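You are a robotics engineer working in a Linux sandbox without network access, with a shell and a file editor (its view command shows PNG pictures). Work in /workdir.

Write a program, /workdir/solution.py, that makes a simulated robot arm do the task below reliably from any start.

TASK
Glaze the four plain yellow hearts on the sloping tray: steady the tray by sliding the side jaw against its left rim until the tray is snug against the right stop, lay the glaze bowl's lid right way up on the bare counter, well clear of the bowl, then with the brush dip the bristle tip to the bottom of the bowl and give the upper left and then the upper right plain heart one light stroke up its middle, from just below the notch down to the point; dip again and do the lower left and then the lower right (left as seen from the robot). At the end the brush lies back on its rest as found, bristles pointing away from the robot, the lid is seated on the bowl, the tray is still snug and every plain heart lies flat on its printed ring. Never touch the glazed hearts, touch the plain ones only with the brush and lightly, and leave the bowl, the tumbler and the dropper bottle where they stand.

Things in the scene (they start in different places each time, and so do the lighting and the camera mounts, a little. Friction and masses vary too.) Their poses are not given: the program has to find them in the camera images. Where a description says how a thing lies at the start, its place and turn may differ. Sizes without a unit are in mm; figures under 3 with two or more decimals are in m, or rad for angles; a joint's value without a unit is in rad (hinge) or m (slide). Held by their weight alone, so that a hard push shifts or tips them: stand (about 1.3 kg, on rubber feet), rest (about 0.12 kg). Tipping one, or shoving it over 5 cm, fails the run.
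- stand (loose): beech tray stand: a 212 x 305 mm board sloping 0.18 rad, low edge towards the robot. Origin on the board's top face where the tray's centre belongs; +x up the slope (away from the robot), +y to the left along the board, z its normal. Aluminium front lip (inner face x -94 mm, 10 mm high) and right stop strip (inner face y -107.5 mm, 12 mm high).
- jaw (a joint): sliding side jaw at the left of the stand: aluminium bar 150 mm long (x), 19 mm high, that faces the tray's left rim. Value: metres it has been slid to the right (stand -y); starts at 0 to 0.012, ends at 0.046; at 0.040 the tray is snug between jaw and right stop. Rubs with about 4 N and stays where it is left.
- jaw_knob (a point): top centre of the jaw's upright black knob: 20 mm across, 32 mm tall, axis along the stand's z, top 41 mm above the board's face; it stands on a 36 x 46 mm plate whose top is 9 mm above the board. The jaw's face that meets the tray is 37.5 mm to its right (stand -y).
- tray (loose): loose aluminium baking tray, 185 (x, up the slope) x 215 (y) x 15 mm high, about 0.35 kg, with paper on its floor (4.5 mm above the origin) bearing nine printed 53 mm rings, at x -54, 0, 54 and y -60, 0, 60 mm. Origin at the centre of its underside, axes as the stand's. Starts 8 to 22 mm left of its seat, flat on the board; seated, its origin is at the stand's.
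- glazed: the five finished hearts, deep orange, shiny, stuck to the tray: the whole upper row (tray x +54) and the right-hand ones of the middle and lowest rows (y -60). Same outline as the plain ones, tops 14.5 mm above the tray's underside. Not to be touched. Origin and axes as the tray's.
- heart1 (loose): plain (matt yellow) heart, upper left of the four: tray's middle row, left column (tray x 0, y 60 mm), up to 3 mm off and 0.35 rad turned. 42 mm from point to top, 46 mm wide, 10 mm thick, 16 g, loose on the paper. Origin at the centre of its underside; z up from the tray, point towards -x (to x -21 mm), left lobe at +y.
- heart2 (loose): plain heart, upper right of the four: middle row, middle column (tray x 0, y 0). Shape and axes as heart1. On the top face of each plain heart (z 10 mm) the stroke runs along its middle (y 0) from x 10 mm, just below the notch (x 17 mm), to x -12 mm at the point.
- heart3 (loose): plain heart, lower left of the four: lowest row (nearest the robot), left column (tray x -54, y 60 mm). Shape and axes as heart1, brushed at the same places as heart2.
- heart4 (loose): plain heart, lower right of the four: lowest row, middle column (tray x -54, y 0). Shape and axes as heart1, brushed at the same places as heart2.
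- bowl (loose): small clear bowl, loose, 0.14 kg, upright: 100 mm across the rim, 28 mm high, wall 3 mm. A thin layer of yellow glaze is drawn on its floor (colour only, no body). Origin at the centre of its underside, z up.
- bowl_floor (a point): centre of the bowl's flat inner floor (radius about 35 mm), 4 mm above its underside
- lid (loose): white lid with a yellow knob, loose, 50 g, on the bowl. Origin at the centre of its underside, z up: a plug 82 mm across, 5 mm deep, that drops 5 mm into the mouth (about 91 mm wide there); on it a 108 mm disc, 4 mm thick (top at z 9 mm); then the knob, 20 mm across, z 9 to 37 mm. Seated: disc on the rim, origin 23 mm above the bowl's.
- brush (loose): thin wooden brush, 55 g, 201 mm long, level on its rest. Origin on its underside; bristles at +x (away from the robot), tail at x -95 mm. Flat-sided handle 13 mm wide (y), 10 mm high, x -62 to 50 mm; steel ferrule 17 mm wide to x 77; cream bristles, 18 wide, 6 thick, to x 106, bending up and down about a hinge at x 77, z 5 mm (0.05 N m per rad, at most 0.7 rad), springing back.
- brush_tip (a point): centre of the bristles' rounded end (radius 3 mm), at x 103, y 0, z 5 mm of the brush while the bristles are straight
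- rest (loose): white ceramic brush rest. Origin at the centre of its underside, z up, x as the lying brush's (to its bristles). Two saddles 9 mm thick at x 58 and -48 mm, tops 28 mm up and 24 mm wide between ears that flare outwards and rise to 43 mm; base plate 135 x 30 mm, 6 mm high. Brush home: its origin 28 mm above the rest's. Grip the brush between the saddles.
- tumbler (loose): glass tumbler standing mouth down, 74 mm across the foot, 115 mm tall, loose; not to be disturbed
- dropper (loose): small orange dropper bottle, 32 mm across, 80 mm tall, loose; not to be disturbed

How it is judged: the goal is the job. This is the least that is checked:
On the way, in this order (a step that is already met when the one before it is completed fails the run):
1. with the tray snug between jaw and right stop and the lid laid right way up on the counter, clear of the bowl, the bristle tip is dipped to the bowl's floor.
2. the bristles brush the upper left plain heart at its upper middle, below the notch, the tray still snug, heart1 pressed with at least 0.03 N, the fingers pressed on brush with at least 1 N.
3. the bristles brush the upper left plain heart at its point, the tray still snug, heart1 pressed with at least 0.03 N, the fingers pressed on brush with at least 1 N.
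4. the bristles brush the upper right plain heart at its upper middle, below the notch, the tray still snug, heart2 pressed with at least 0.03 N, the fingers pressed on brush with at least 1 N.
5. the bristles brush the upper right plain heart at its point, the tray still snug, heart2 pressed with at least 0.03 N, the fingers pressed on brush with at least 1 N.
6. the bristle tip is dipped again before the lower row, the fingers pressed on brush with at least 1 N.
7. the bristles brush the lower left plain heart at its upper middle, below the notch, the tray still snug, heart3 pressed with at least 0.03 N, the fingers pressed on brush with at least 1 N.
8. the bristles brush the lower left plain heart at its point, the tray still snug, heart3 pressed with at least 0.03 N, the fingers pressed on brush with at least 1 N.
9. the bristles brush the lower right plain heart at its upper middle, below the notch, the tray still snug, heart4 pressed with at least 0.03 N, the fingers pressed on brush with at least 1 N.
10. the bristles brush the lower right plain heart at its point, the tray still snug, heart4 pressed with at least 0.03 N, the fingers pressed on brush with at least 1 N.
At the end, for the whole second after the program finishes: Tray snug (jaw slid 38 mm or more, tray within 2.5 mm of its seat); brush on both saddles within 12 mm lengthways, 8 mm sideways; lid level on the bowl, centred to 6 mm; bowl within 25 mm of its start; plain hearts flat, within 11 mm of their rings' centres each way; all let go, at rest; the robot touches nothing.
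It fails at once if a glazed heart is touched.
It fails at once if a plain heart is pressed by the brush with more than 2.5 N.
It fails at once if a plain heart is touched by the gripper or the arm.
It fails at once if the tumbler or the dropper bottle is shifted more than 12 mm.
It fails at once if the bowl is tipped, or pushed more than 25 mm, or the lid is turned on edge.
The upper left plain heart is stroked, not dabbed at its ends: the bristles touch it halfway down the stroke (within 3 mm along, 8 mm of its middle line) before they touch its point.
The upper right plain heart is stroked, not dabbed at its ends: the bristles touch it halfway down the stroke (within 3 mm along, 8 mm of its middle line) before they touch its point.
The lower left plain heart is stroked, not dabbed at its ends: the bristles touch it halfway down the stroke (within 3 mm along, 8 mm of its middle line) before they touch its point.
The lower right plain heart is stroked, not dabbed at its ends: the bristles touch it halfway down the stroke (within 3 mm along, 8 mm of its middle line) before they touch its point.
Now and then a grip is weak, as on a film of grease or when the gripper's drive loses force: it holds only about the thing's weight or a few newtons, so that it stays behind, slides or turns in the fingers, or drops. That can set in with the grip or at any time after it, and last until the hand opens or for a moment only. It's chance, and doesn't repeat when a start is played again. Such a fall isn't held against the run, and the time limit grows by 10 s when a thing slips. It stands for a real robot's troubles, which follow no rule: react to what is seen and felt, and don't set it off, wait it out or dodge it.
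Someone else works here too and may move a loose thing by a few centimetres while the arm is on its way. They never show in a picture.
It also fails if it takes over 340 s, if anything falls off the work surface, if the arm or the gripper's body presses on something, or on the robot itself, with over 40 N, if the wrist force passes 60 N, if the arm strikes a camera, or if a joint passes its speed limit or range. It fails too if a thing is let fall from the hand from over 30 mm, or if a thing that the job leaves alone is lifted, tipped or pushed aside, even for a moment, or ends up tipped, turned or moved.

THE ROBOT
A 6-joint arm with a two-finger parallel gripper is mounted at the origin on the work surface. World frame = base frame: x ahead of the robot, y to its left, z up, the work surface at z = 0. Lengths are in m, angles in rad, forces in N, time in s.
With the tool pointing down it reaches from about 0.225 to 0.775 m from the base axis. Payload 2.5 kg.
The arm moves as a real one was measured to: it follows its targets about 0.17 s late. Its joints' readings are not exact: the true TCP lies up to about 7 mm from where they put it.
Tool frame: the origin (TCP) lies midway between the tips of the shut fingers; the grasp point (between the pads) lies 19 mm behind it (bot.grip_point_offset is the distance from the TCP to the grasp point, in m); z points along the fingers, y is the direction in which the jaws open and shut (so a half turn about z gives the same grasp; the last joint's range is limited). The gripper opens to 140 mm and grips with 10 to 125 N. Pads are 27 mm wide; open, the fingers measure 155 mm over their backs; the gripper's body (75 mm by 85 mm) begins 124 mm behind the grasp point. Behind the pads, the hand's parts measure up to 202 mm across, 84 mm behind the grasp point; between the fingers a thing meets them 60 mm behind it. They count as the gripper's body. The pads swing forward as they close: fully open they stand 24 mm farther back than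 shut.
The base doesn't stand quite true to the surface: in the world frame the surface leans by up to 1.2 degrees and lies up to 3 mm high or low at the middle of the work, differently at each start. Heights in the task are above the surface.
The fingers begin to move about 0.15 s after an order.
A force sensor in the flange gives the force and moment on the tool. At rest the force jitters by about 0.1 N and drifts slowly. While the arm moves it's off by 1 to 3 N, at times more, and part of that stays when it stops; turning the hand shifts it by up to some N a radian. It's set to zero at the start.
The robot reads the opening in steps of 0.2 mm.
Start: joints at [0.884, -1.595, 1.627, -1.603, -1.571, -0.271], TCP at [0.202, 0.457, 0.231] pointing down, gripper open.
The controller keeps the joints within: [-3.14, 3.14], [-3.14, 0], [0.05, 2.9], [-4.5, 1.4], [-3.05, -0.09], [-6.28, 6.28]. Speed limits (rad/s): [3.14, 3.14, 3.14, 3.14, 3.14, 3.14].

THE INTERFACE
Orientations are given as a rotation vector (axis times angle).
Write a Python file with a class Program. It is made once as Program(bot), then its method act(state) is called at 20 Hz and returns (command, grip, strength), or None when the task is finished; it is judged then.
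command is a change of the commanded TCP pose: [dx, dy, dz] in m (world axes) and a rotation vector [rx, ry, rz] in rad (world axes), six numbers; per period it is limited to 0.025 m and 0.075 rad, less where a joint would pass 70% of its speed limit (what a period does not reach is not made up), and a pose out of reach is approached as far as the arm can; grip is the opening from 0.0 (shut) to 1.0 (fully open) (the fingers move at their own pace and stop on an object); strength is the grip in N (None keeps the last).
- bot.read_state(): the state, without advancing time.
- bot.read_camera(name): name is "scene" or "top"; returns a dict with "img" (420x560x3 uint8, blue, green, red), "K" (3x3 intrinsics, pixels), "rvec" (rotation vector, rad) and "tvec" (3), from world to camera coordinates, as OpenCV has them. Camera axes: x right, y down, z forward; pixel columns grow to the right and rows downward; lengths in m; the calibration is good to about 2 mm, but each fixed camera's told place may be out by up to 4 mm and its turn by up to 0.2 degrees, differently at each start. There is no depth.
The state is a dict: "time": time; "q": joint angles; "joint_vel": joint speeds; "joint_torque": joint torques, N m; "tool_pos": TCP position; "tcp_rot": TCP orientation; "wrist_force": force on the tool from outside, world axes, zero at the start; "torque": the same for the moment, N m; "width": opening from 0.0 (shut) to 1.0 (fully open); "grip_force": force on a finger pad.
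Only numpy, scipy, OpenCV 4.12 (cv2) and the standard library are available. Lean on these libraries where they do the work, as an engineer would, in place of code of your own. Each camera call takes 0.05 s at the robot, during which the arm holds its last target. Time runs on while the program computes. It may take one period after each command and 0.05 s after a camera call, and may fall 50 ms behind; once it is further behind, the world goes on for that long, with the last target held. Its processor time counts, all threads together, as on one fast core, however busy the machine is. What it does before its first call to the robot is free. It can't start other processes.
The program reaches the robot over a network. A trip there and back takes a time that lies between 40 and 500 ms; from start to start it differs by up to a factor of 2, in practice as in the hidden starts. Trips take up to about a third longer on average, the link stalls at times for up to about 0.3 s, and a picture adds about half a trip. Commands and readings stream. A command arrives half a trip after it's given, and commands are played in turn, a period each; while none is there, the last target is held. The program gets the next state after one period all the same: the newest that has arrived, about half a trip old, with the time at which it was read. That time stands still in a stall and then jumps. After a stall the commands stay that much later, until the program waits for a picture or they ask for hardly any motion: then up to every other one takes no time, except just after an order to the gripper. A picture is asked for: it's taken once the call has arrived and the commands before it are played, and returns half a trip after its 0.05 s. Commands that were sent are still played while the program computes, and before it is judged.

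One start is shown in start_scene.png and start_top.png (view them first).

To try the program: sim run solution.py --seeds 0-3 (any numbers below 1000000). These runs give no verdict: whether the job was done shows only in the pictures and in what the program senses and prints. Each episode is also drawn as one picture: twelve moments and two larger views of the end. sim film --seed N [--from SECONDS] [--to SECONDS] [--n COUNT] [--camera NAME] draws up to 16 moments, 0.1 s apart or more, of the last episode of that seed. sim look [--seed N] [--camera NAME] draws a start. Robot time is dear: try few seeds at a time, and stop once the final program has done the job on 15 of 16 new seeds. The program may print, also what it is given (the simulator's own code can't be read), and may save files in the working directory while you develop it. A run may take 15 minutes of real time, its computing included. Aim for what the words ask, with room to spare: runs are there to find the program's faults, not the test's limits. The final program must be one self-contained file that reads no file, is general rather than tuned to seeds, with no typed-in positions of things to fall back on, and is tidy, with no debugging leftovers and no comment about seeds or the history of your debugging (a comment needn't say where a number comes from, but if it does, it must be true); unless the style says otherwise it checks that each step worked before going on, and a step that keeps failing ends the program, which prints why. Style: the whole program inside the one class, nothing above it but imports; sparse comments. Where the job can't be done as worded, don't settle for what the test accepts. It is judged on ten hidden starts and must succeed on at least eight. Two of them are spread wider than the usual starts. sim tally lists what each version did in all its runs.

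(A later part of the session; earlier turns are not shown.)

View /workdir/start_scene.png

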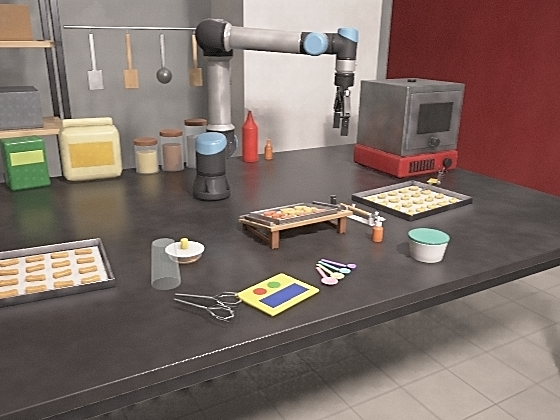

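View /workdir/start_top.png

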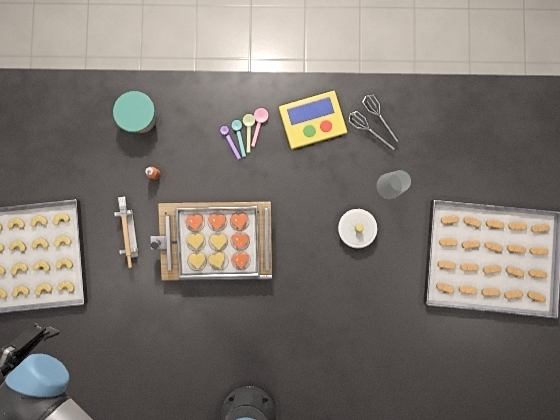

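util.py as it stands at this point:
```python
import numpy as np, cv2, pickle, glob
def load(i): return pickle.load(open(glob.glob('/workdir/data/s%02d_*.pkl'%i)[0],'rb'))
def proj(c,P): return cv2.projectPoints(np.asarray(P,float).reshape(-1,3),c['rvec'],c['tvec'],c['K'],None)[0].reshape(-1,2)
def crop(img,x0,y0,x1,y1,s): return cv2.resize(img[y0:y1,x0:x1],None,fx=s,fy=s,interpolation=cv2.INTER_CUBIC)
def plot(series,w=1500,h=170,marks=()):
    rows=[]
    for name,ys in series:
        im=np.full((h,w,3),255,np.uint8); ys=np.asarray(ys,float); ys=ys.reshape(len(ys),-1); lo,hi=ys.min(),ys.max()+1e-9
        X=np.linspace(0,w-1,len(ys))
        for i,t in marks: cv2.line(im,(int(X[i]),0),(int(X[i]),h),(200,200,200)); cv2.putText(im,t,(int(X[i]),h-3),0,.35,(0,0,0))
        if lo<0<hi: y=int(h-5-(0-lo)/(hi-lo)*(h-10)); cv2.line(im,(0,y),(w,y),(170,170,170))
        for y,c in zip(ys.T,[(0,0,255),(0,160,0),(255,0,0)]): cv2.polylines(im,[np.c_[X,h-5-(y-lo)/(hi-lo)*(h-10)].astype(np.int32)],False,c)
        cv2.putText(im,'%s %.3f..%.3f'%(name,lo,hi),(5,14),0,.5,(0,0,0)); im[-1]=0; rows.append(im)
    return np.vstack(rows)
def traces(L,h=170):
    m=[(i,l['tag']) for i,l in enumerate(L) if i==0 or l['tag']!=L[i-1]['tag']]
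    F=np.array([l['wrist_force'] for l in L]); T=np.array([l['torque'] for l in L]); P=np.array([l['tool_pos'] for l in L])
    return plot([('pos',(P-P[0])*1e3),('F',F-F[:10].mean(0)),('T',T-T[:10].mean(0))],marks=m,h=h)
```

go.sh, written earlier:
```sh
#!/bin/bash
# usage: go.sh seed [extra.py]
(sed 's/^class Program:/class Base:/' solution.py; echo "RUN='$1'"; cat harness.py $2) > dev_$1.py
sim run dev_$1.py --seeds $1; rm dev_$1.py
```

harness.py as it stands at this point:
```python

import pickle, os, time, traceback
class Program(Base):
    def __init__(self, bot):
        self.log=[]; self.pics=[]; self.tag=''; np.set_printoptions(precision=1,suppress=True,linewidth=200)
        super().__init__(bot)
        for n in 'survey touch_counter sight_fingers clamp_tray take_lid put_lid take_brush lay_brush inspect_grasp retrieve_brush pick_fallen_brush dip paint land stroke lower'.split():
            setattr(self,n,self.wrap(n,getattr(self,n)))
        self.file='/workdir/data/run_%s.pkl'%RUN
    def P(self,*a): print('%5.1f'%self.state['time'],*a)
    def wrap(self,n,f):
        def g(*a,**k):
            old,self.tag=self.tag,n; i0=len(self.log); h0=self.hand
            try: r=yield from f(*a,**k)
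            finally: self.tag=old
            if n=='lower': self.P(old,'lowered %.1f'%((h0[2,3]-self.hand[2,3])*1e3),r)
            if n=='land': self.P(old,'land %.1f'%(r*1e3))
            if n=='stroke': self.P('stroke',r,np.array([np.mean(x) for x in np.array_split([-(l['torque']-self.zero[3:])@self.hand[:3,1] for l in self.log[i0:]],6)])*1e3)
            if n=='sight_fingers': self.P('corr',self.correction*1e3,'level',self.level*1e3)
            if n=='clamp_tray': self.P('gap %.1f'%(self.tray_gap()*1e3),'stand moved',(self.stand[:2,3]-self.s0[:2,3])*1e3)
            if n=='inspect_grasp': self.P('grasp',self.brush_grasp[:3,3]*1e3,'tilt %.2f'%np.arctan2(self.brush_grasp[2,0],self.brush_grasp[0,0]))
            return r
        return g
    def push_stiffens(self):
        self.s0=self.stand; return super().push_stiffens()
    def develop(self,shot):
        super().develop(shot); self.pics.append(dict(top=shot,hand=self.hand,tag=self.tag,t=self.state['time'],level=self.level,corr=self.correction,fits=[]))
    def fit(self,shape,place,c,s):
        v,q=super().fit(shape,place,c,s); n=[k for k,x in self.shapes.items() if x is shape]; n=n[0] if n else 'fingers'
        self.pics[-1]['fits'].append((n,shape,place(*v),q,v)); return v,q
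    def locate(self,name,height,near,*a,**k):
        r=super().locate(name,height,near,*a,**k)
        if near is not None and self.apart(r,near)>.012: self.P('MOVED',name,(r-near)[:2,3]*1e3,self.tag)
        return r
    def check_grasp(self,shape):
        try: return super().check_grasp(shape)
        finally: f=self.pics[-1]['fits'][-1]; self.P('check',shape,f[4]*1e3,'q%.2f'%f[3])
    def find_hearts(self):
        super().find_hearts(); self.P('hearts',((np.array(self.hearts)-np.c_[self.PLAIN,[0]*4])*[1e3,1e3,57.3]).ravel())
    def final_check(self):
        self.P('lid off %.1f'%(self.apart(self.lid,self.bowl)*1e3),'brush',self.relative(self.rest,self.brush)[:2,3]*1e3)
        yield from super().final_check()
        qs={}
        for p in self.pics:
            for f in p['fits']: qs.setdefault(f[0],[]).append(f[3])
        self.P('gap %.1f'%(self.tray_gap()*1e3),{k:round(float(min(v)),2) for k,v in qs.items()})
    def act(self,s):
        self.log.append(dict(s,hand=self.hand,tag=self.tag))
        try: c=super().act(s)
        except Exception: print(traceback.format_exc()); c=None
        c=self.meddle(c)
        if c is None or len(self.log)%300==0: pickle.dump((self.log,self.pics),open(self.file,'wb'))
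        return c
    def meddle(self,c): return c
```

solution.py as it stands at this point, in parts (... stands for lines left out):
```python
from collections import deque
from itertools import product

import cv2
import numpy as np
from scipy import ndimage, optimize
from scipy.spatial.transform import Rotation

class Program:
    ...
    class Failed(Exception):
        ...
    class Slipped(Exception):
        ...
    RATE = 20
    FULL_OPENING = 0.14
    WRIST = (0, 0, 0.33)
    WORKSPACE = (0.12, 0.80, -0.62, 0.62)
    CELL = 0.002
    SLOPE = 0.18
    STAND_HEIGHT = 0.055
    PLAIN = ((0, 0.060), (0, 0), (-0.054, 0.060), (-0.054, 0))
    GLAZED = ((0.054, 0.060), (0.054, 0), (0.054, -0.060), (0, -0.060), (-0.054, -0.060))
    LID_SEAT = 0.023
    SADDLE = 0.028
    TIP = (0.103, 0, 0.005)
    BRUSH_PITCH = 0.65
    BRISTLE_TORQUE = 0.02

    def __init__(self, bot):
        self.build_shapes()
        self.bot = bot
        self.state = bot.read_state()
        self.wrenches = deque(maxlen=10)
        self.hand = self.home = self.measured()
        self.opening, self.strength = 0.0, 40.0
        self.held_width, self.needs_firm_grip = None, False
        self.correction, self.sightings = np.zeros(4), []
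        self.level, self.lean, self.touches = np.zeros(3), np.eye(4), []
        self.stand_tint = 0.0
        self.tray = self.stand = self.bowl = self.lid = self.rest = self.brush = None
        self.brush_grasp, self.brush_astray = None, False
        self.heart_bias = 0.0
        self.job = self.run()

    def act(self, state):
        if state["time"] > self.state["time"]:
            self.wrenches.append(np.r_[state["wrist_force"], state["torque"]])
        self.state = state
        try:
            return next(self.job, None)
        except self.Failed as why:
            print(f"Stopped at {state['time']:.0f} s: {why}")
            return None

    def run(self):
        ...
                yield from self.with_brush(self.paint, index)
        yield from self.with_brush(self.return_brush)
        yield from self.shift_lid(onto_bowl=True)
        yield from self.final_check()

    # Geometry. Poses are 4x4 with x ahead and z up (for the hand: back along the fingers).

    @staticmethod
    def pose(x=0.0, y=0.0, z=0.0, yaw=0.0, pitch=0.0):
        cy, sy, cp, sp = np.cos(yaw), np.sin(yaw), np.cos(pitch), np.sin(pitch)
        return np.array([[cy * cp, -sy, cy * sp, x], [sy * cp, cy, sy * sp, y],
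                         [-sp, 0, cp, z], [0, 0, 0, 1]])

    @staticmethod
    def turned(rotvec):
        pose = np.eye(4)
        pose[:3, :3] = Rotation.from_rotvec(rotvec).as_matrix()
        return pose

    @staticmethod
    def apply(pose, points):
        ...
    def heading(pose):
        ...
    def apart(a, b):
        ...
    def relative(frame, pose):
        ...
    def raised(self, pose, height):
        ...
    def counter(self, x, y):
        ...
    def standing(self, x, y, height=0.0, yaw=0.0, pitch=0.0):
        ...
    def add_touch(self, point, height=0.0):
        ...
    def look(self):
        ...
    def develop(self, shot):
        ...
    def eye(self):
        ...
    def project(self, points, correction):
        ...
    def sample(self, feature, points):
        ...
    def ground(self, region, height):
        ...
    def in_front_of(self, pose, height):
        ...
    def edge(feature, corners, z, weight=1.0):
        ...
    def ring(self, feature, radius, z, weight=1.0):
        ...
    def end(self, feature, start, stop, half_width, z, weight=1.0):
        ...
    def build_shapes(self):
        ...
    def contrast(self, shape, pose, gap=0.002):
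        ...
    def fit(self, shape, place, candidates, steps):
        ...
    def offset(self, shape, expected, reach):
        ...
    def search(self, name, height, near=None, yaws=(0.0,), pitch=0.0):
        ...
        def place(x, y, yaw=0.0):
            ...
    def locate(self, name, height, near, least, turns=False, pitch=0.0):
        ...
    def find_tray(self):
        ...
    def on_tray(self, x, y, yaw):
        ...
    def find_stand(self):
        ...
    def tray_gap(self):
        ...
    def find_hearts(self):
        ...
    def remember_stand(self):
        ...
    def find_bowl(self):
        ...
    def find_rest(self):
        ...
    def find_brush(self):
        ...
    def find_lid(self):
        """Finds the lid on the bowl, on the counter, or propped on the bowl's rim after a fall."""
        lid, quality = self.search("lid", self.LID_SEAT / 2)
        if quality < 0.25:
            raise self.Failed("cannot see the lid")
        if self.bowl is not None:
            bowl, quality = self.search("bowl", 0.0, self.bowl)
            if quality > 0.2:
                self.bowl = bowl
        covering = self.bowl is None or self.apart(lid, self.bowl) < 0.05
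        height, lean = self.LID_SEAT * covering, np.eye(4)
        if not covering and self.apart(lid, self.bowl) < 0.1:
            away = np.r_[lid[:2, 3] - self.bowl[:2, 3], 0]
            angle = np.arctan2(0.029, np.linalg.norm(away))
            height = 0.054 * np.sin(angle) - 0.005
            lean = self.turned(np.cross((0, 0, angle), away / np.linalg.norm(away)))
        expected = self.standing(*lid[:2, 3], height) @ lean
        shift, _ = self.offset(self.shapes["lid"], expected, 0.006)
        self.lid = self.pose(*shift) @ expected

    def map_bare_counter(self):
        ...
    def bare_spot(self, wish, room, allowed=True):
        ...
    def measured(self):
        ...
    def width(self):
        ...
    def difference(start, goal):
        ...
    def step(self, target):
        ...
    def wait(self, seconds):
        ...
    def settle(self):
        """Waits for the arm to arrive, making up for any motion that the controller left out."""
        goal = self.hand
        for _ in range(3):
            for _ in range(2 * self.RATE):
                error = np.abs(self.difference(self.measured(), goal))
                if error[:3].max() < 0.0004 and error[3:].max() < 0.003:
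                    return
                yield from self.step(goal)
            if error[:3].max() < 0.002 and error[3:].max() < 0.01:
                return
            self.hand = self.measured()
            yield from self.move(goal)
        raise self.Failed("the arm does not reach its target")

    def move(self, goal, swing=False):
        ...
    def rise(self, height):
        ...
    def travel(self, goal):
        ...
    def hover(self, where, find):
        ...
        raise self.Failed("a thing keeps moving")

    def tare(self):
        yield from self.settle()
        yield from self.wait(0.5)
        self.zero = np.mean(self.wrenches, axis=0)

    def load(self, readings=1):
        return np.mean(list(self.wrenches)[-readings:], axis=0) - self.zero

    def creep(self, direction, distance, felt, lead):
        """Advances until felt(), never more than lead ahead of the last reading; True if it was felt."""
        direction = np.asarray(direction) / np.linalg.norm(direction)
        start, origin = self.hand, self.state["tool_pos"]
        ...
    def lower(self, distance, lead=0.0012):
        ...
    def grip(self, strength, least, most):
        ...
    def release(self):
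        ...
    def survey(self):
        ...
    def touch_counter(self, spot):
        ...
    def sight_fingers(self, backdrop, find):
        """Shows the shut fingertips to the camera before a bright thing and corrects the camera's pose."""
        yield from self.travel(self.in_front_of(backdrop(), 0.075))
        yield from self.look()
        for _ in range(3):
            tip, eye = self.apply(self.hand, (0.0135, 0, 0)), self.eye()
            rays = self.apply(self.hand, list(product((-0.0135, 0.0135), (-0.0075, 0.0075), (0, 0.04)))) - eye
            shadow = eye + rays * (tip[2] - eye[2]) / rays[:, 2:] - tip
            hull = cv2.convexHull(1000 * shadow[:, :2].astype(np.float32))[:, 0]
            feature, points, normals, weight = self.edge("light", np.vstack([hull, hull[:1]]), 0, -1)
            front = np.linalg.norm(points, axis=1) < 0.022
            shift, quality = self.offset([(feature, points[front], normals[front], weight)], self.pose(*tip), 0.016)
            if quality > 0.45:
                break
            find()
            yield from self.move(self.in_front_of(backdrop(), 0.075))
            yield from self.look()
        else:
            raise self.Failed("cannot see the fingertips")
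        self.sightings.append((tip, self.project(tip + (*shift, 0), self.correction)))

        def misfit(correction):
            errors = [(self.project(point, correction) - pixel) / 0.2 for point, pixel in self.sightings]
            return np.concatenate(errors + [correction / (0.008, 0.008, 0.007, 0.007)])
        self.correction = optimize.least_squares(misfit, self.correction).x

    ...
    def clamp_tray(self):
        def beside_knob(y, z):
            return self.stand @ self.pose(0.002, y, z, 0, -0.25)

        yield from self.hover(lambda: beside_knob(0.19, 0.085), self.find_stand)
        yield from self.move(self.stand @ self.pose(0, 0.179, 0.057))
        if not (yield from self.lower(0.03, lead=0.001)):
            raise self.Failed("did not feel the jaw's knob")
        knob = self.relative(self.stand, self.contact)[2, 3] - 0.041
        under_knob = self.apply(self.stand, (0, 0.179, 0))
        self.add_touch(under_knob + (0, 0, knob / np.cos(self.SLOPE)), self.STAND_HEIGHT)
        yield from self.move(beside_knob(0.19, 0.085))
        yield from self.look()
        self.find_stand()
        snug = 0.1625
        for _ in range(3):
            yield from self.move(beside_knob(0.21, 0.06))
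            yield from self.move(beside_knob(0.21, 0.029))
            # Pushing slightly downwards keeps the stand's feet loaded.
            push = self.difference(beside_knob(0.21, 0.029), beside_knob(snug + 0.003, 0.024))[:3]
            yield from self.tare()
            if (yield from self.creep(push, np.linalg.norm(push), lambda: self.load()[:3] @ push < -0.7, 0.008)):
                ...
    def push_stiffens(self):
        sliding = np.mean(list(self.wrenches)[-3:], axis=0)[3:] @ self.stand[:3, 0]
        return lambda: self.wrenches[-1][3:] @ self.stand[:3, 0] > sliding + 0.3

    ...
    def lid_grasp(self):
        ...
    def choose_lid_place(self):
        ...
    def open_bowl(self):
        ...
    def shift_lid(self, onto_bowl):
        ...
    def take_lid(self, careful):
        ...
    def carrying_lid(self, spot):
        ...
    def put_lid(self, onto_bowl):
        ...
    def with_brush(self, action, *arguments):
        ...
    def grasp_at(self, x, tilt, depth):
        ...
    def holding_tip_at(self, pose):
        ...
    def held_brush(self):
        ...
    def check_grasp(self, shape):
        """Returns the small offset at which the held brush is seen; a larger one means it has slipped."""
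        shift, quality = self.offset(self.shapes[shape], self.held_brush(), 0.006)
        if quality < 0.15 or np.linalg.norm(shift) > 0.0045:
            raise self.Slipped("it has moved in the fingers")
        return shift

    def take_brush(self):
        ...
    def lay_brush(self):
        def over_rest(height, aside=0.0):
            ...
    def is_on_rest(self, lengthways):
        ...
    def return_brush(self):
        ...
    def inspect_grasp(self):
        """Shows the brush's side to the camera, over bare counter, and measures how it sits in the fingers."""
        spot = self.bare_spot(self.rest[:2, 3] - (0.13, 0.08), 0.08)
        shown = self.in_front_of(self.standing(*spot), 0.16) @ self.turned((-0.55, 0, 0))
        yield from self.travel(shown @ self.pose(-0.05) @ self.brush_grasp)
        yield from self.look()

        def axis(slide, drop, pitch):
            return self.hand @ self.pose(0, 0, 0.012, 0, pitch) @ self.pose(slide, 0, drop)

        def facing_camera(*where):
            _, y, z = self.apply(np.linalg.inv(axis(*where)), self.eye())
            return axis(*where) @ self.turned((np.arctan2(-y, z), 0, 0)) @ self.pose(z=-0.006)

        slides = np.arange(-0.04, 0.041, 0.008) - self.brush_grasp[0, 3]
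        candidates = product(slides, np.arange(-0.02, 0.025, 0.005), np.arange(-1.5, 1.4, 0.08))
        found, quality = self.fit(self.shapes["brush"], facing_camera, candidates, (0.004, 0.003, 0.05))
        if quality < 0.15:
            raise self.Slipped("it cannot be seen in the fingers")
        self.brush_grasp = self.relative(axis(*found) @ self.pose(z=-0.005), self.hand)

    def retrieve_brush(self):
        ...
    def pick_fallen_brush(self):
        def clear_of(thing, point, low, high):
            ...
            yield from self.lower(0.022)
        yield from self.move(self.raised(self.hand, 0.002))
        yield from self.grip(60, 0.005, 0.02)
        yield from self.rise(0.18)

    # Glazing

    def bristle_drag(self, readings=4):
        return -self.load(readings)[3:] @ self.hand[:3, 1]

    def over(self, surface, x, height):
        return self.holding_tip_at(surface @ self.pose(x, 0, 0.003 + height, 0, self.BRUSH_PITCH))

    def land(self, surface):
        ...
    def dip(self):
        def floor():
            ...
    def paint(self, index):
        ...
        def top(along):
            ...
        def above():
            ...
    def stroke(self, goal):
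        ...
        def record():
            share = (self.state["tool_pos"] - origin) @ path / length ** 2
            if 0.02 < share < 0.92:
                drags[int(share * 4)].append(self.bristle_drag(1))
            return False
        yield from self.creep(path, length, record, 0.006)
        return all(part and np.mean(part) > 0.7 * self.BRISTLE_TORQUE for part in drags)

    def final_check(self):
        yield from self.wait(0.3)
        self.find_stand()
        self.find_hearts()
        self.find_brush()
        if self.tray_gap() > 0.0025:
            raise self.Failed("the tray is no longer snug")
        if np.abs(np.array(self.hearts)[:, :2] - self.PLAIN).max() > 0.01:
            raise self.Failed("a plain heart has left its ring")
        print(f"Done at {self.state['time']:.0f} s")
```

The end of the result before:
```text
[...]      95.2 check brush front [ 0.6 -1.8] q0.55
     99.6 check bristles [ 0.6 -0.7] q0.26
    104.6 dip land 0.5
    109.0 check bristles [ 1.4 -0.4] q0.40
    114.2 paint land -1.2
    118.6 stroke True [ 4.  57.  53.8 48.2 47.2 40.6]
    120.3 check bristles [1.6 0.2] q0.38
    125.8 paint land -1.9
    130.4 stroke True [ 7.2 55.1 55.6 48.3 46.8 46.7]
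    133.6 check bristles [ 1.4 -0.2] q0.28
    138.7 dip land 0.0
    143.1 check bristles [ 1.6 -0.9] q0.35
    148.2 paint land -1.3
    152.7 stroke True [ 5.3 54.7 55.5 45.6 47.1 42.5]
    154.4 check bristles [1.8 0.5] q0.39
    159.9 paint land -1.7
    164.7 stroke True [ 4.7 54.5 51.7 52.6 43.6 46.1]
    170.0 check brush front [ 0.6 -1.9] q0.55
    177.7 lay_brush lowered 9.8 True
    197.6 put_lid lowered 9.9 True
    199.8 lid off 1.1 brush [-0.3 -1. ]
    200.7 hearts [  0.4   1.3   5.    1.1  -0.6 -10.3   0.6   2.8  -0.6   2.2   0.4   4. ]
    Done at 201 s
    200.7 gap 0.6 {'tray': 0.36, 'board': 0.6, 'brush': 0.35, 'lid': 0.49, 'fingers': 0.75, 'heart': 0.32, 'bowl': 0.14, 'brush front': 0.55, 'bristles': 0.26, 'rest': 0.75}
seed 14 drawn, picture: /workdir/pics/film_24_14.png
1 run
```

```bash
cd /workdir; python3 -c "
from util import *
o=[]
for s,a,b in((5,97,116),(5,119,147),(0,153,185)):
  log,pics=pickle.load(open('data/run_%d.pkl'%s,'rb'))
  L=[l for l in log if a<l['time']<b]
  m=[(i,l['tag']) for i,l in enumerate(L) if i==0 or l['tag']!=L[i-1]['tag']]
  F=np.array([l['wrist_force'] for l in L]); T=np.array([l['torque'] for l in L]); P=np.array([l['tool_pos'] for l in L])
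  o.append(plot([('z',np.clip(P[:,2:],0,.15)*1e3),('F',np.clip(F-np.median(F,0),-1.5,1.5)),('T',np.clip(T-np.median(T,0),-.15,.15)),('grip',[l['grip_force'] for l in L])],w=1800,marks=m,h=160))
cv2.imwrite('m.png',np.vstack(o))
"
```

View /workdir/m.png

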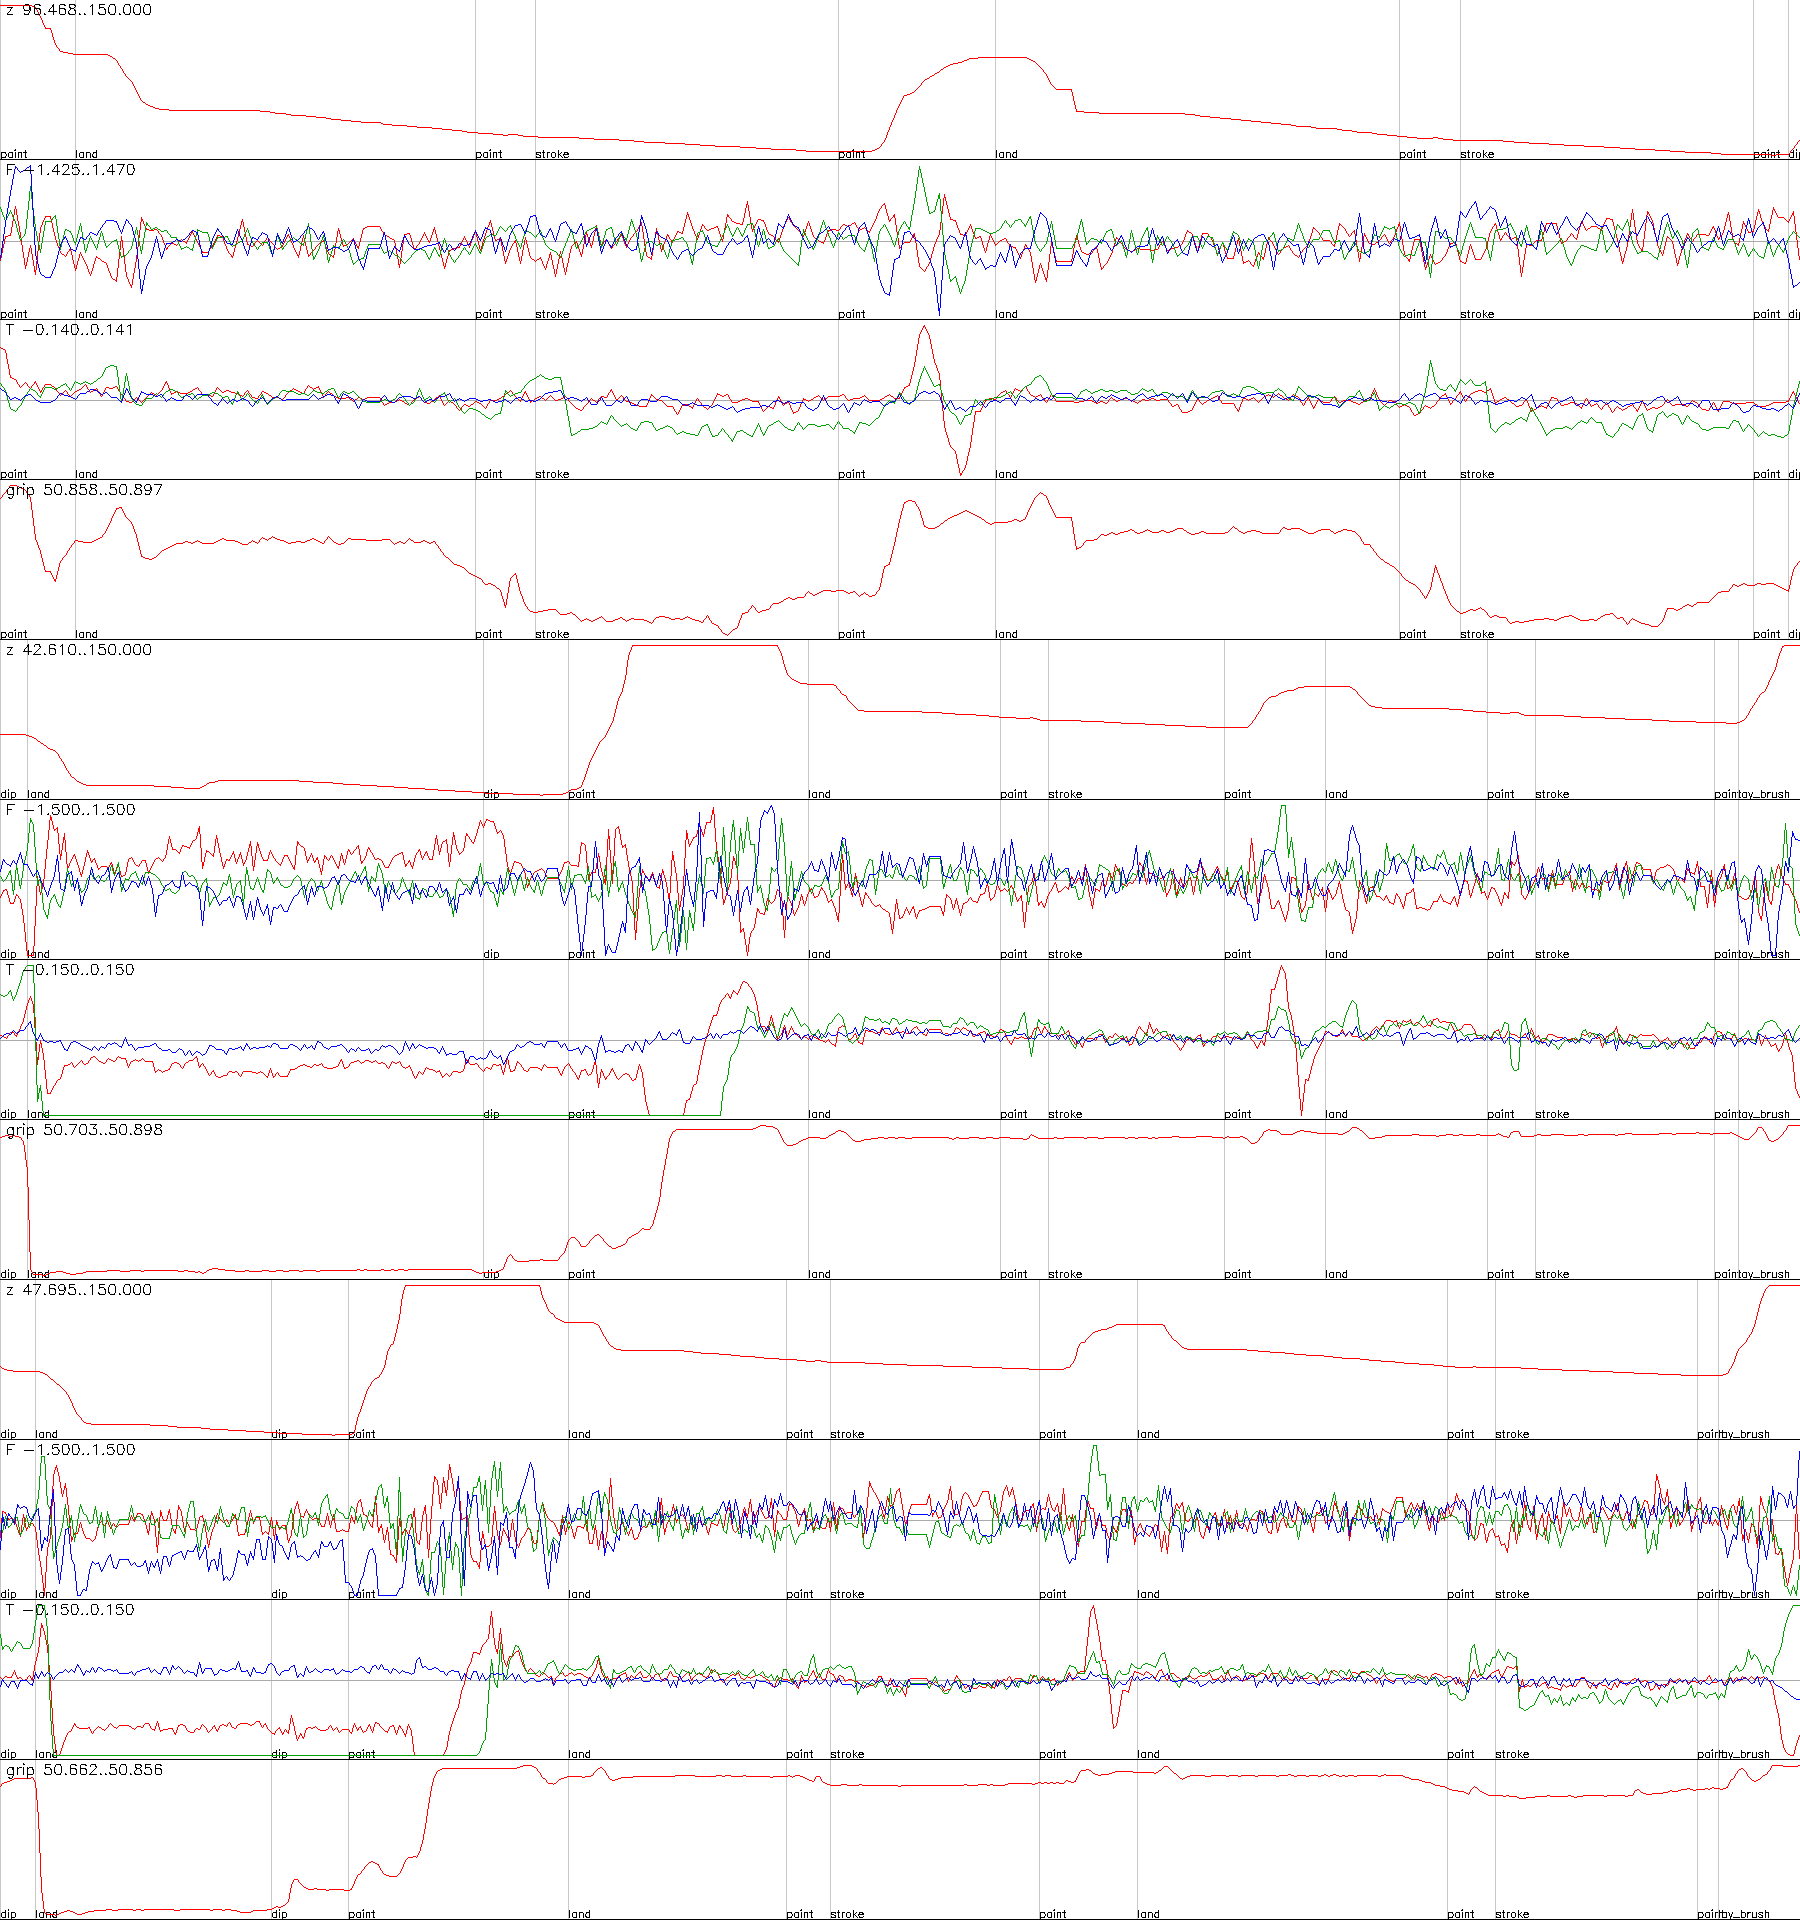

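```bash
cd /workdir; python3 - <<'E'
s=open('solution.py').read()
a=s.index("    def bristle_drag"); b=s.index("    def final_check")
s=s[:a]+'''    def over(self, surface, height):
        return self.holding_tip_at(surface @ self.pose(0, 0, 0.003 + height, 0, self.BRUSH_PITCH))

    def draw(self, ahead, length):
        """Draws the brush back, nudging it ahead before and after; returns the drag felt at both turns.

        The sensor's drift is as large as the bristles' load, but their friction flips at a turn.
        """
        yield from self.settle()
        first = len(self.wrenches)
        for distance in (0.002, -length, 0.002):
            count = max(10, round(abs(distance) / 0.012 * self.RATE))
            for _ in range(count):
                yield from self.step(self.pose(*ahead * distance / count) @ self.hand)
        yield from self.wait(0.6)
        yield from self.settle()
        advance = np.diff(np.array(self.positions[first - 1:]) @ ahead)
        torque = np.array(self.wrenches[first:])[:, 3:] @ self.hand[:3, 1]
        back, forth = np.flatnonzero(advance < -6e-5), np.flatnonzero(advance > 6e-5)
        if len(back) < 3:
            return np.zeros(2)
        turns = (forth[forth < back[0]][-6:], back[:6]), (forth[forth > back[-1]][:6], back[-6:])
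        return np.array([np.median(torque[a]) - np.median(torque[b]) if len(a) else 0.0 for a, b in turns])

    def brush_along(self, surface, ahead, length):
        """One light stroke from the surface's origin; goes deeper only if it was not felt throughout."""
        yield from self.move(self.over(surface, 0.002))
        if (yield from self.draw(ahead, 0.003)).mean() > self.BRISTLE_DRAG:
            raise self.Slipped("the bristles hang too low")
        for depth in (0.004, 0.0065):
            yield from self.move(self.over(surface, -depth))
            drag = yield from self.draw(ahead, length)
            yield from self.move(self.raised(self.hand, 0.02))
            if drag.min() > self.BRISTLE_DRAG:
                return
            print("The bristles were not felt all along the stroke")
            yield from self.move(self.over(surface, 0.01))
        raise self.Slipped("the bristles do not bear on the surface")

    def dip(self):
        def floor():
            return self.bowl @ self.pose(0.006, 0, 0.004, self.heading(self.stand))

        def above():
            return self.holding_tip_at(self.in_front_of(floor(), 0.06) @ self.pose(pitch=0.45))

        yield from self.hover(above, self.find_bowl)
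        surface = self.pose(*-self.check_grasp("bristles")) @ floor()
        yield from self.move(self.over(surface, 0.03))
        yield from self.brush_along(surface, surface[:3, 0], 0.005)
        yield from self.move(self.over(surface, 0.045))

    def paint(self, index):
        x, y, turn = self.hearts[index]

        def start():
            # The stroke follows the heart's own middle line while the brush stays square to the tray.
            return self.on_tray(x, y, turn) @ self.pose(0.008, 0, 0.0145, -turn)

        def above():
            return self.holding_tip_at(self.in_front_of(start(), 0.03) @ self.pose(pitch=self.BRUSH_PITCH))

        yield from self.hover(above, self.find_tray)
        surface = self.pose(*-self.check_grasp("bristles")) @ start()
        yield from self.brush_along(surface, self.on_tray(x, y, turn)[:3, 0], 0.0275)

'''+s[b:]
s=s.replace("BRISTLE_TORQUE = 0.02","BRISTLE_DRAG = 0.035").replace("        self.heart_bias = 0.0\n","").replace("from collections import deque\n","")
s=s.replace("self.wrenches = deque(maxlen=10)","self.positions, self.wrenches = [], []")
s=s.replace('''            self.wrenches.append(np.r_''','''            self.positions.append(state["tool_pos"])
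            self.wrenches.append(np.r_''')
s=s.replace("np.mean(self.wrenches, axis=0)","np.mean(self.wrenches[-8:], axis=0)").replace("list(self.wrenches)[-3:]","self.wrenches[-3:]")
s=s.replace('''    def load(self, readings=1):
        return np.mean(list(self.wrenches)[-readings:], axis=0) - self.zero''','''    def load(self):
        return (self.wrenches[-1] - self.zero)[:3]''').replace("self.load()[:3] @ push","self.load() @ push")
s=s.replace("np.linalg.norm(shift) > 0.0045","np.linalg.norm(shift) > 0.006").replace("            if quality > 0.2:\n                self.bowl","            if quality > 0.25:\n                self.bowl")
s=s.replace('''        yield from self.travel(self.in_front_of(backdrop(), 0.075))
        yield from self.look()
        for _ in range(3):
            tip,''','''        for _ in range(3):
            yield from self.travel(self.facing_camera(self.in_front_of(backdrop(), 0.075)))
            yield from self.look()
            tip,''').replace('''            find()
            yield from self.move(self.in_front_of(backdrop(), 0.075))
            yield from self.look()
''','''            find()
''')
s=s.replace('''    @staticmethod
    def edge(''','''    def facing_camera(self, pose):
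        """The pose rolled about its x axis until the camera lies in its xz plane."""
        _, y, z = self.apply(np.linalg.inv(pose), self.eye())
        return pose @ self.turned((np.arctan2(-y, z), 0, 0))

    @staticmethod
    def edge(''')
s=s.replace('''        def facing_camera(*where):
            _, y, z = self.apply(np.linalg.inv(axis(*where)), self.eye())
            return axis(*where) @ self.turned((np.arctan2(-y, z), 0, 0)) @ self.pose(z=-0.006)
''','''        def outline(*where):
            return self.facing_camera(axis(*where)) @ self.pose(z=-0.006)
''').replace('self.shapes["brush"], facing_camera,','self.shapes["brush"], outline,')
open('solution.py','w').write(s)
s=open('harness.py').read()
s=s.replace("paint land stroke lower","paint draw lower")
a=s.index("            if n=='land'"); b=s.index("            if n=='sight_f")
s=s[:a]+"""            if n=='draw':
                gf=np.array([l['grip_force'] for l in self.log[i0+14:]])
                if a[1]<.004: self.gf=np.median(gf); self.air=r
                else: self.P(old,'air',self.air*1e3,'drag',r*1e3,'pad mN',np.array([x.mean()-self.gf for x in np.array_split(gf,4)])*1e3)
"""+s[b:]
s=s.replace(">.012: self.P",">.012 and not(name=='tray' and self.tag=='clamp_tray' and self.apart(r,near)<.025): self.P")
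open('harness.py','w').write(s)
E
for s in 5 7 11; do ./go.sh $s > out_$s.txt 2>&1 & done; wait; cat out_{5,7,11}.txt
```

```text
seed 5: ran (182.3 s, 0.72 s of it while the program computed)
  peaks (forces smoothed over 0.04 s; joint_speed as a share of its limit): {'wrist_N': 24.5, 'joint_speed': 0.47}
  printed:
     11.4 touch_counter lowered 14.6 True
     13.8 corr [4.  0.5 0.4 0.3] level [ 6.7 -1.1  4. ]
     25.6 clamp_tray lowered 14.3 True
     40.8 gap 0.2 stand moved [ 0.1 -0. ]
     58.0 touch_counter lowered 27.4 True
     61.2 corr [ 3.8 -1.6 10.9 -6. ] level [ 2.1  4.2 19. ]
     61.2 hearts [ 2.7  0.7 -1.8  2.8  2.3 -4.5 -0.2  0.9  1.8 -1.7  1.9  5.4]
     73.0 put_lid lowered 11.5 True
     84.0 check brush front [ 0.8 -0.7] q0.53
     88.6 check bristles [2.3 3. ] q0.33
     95.2 dip air [6.6 7.7] drag [113.2 117.3] pad mN [51.1 49.3 49.8 51.4]
     99.4 check bristles [0.6 1.5] q0.29
    107.5 paint air [-7.7 -2.3] drag [138.8 109.3] pad mN [-31.1 -33.4 -31.9 -23.2]
    109.0 check bristles [0.8 1.7] q0.30
    117.2 paint air [14.7  9.5] drag [122.9  91.1] pad mN [-33.2 -35.6 -34.5 -26.5]
    120.7 check bristles [2.2 3. ] q0.33
    127.3 dip air [22.  32.7] drag [121.4 111.4] pad mN [51.7 50.  50.1 52.5]
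    131.6 check bristles [0.1 2.2] q0.28
    139.7 paint air [ 4.9 -6. ] drag [116.6 102.6] pad mN [-30.6 -32.8 -31.  -23.2]
    141.2 check bristles [0.7 1.6] q0.27
    149.4 paint air [ 5.1 -5.8] drag [111.4 104.7] pad mN [-33.1 -35.3 -29.7 -23.7]
    153.9 check brush front [ 0.5 -0.6] q0.51
    160.4 lay_brush lowered 9.8 True
    177.9 put_lid lowered 10.3 True
    179.9 lid off 0.4 brush [-0.  -0.6]
    180.7 hearts [ 2.8  0.7 -1.4  2.5  2.  -3.6 -0.3  0.8  1.9 -1.6  1.8  6.2]
    Done at 181 s
    180.7 gap 0.6 {'tray': 0.3, 'board': 0.65, 'brush': 0.32, 'lid': 0.45, 'fingers': 0.78, 'heart': 0.31, 'bowl': 0.15, 'brush front': 0.51, 'bristles': 0.27, 'rest': 0.69}
seed 5 drawn, picture: /workdir/pics/film_26_5.png
1 run
seed 7: ran (206.87 s, 0.87 s of it while the program computed)
  peaks (forces smoothed over 0.04 s; joint_speed as a share of its limit): {'wrist_N': 25.39, 'joint_speed': 0.38}
  printed:
     13.2 touch_counter lowered 13.6 True
     16.4 corr [5.4 2.2 0.7 0. ] level [ 7.6 -3.   5.8]
     30.5 clamp_tray lowered 12.8 True
     47.4 gap -0.0 stand moved [-0.2  0.1]
     68.9 touch_counter lowered 29.1 True
     72.5 corr [4.2 1.5 9.4 0.2] level [-0.8 13.4 18. ]
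     72.5 hearts [ -0.1  -1.3  -8.1  -0.1  -0.3  18.2   1.6   0.2  -9.   -2.2   0.6 -18.4]
     86.3 put_lid lowered 11.5 True
     98.7 check brush front [ 0.  -1.6] q0.55
    103.8 check bristles [1.3 1.6] q0.45
    110.9 dip air [-0.5 -3.3] drag [103.3 104.2] pad mN [48.4 50.2 49.5 52.3]
    114.7 check bristles [0.5 0. ] q0.33
    123.3 paint air [-0.7  1.2] drag [83.7 63.8] pad mN [-28.1 -30.6 -29.5 -23.3]
    125.0 check bristles [1.2 0.1] q0.31
    133.7 paint air [ 2.  -7.3] drag [89.6 73.8] pad mN [-28.2 -30.1 -20.4 -19.4]
    137.1 check bristles [1.2 1.6] q0.44
    144.4 dip air [-3.6 -8. ] drag [95.  82.1] pad mN [49.6 51.8 50.6 52.8]
    148.3 check bristles [1.1 0.3] q0.33
    156.9 paint air [7.8 7. ] drag [95.7 65.9] pad mN [-27.5 -29.6 -28.7 -20.9]
    158.5 check bristles [0.5 0.6] q0.33
    167.2 paint air [4.6 3.5] drag [91.8 66.3] pad mN [-28.4 -31.  -30.3 -26.4]
    172.9 check brush front [-0.1 -1.7] q0.55
    180.9 lay_brush lowered 9.8 True
    201.8 put_lid lowered 10.1 True
    204.2 lid off 0.7 brush [-0.6 -1.8]
    205.1 hearts [  0.1  -1.2  -8.6  -0.5  -0.2  15.6   1.7   0.4  -9.3  -2.2   0.6 -18.3]
    Done at 205 s
    205.1 gap 0.4 {'tray': 0.36, 'board': 0.55, 'brush': 0.34, 'lid': 0.46, 'fingers': 0.64, 'heart': 0.32, 'bowl': 0.13, 'brush front': 0.55, 'bristles': 0.31, 'rest': 0.63}
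seed 7 drawn, picture: /workdir/pics/film_25_7.png
1 run
seed 11: ran (216.43 s, 0.84 s of it while the program computed)
  peaks (forces smoothed over 0.04 s; joint_speed as a share of its limit): {'wrist_N': 23.01, 'joint_speed': 0.54}
  printed:
     17.4 touch_counter lowered 24.5 True
     20.9 corr [ 7.7 -0.2  0.  -0. ] level [-2.5  1.3 -2.6]
     34.4 clamp_tray lowered 14.2 True
     49.7 gap 0.5 stand moved [-0.1  0.1]
     66.7 touch_counter lowered 23.6 True
     70.2 corr [ 7.7 -0.3  7.  -0.4] level [-4.6 10.2 -4.4]
     70.2 hearts [ 0.6 -0.5  6.4 -1.6 -2.1  8.1  0.2  2.  20.7 -1.9  0.4 -8.2]
     83.3 put_lid lowered 11.6 True
     97.0 check brush front [ 0.7 -3.6] q0.50
    102.7 check bristles [-1.4 -2.9] q0.22
    109.7 dip air [-0.6 -1.6] drag [107.5 103.4] pad mN [52.  54.9 54.  57. ]
    113.5 check bristles [-1.7 -2.2] q0.20
    121.9 paint air [ 0.8 -4.3] drag [106.  68.] pad mN [-32.8 -34.8 -28.3 -28.8]
    123.5 check bristles [-1.6 -2.4] q0.21
    132.0 paint air [-7.6 -8.6] drag [101.9  69.3] pad mN [-13.4 -13.8 -14.9  -8. ]
    135.2 check bristles [-1.4 -2.9] q0.21
    142.0 dip air [ 2.4 -9.4] drag [108.5 106. ] pad mN [51.8 54.1 53.7 56.2]
    146.1 check bristles [-3.  -2.4] q0.18
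    154.6 paint air [ 0.6 -1.4] drag [103.6  75.9] pad mN [-33.4 -34.2 -25.1 -20.6]
    156.2 check bristles [-1.5 -2.5] q0.19
    164.7 paint air [  0.5 -15.1] drag [99.9 64.5] pad mN [-32.7 -33.8 -31.7 -27.2]
    170.6 check brush front [ 0.3 -3.6] q0.48
    177.8 lay_brush lowered 9.8 True
    Lid: it left the fingers
    201.1 take_lid lowered 10.0 False
    211.7 put_lid lowered 10.0 True
    213.9 lid off 0.7 brush [-0.5 -1.9]
    214.8 hearts [ 1.  -0.4  6.  -1.5 -2.2  6.8  0.1  2.2 20.9 -1.7  0.5 -7.2]
    Done at 215 s
    214.8 gap 0.7 {'tray': 0.26, 'board': 0.63, 'brush': 0.26, 'lid': 0.47, 'fingers': 0.87, 'heart': 0.22, 'bowl': 0.15, 'brush front': 0.48, 'bristles': 0.18, 'rest': 0.69}
seed 11 drawn, picture: /workdir/pics/film_27_11.png
1 run
```

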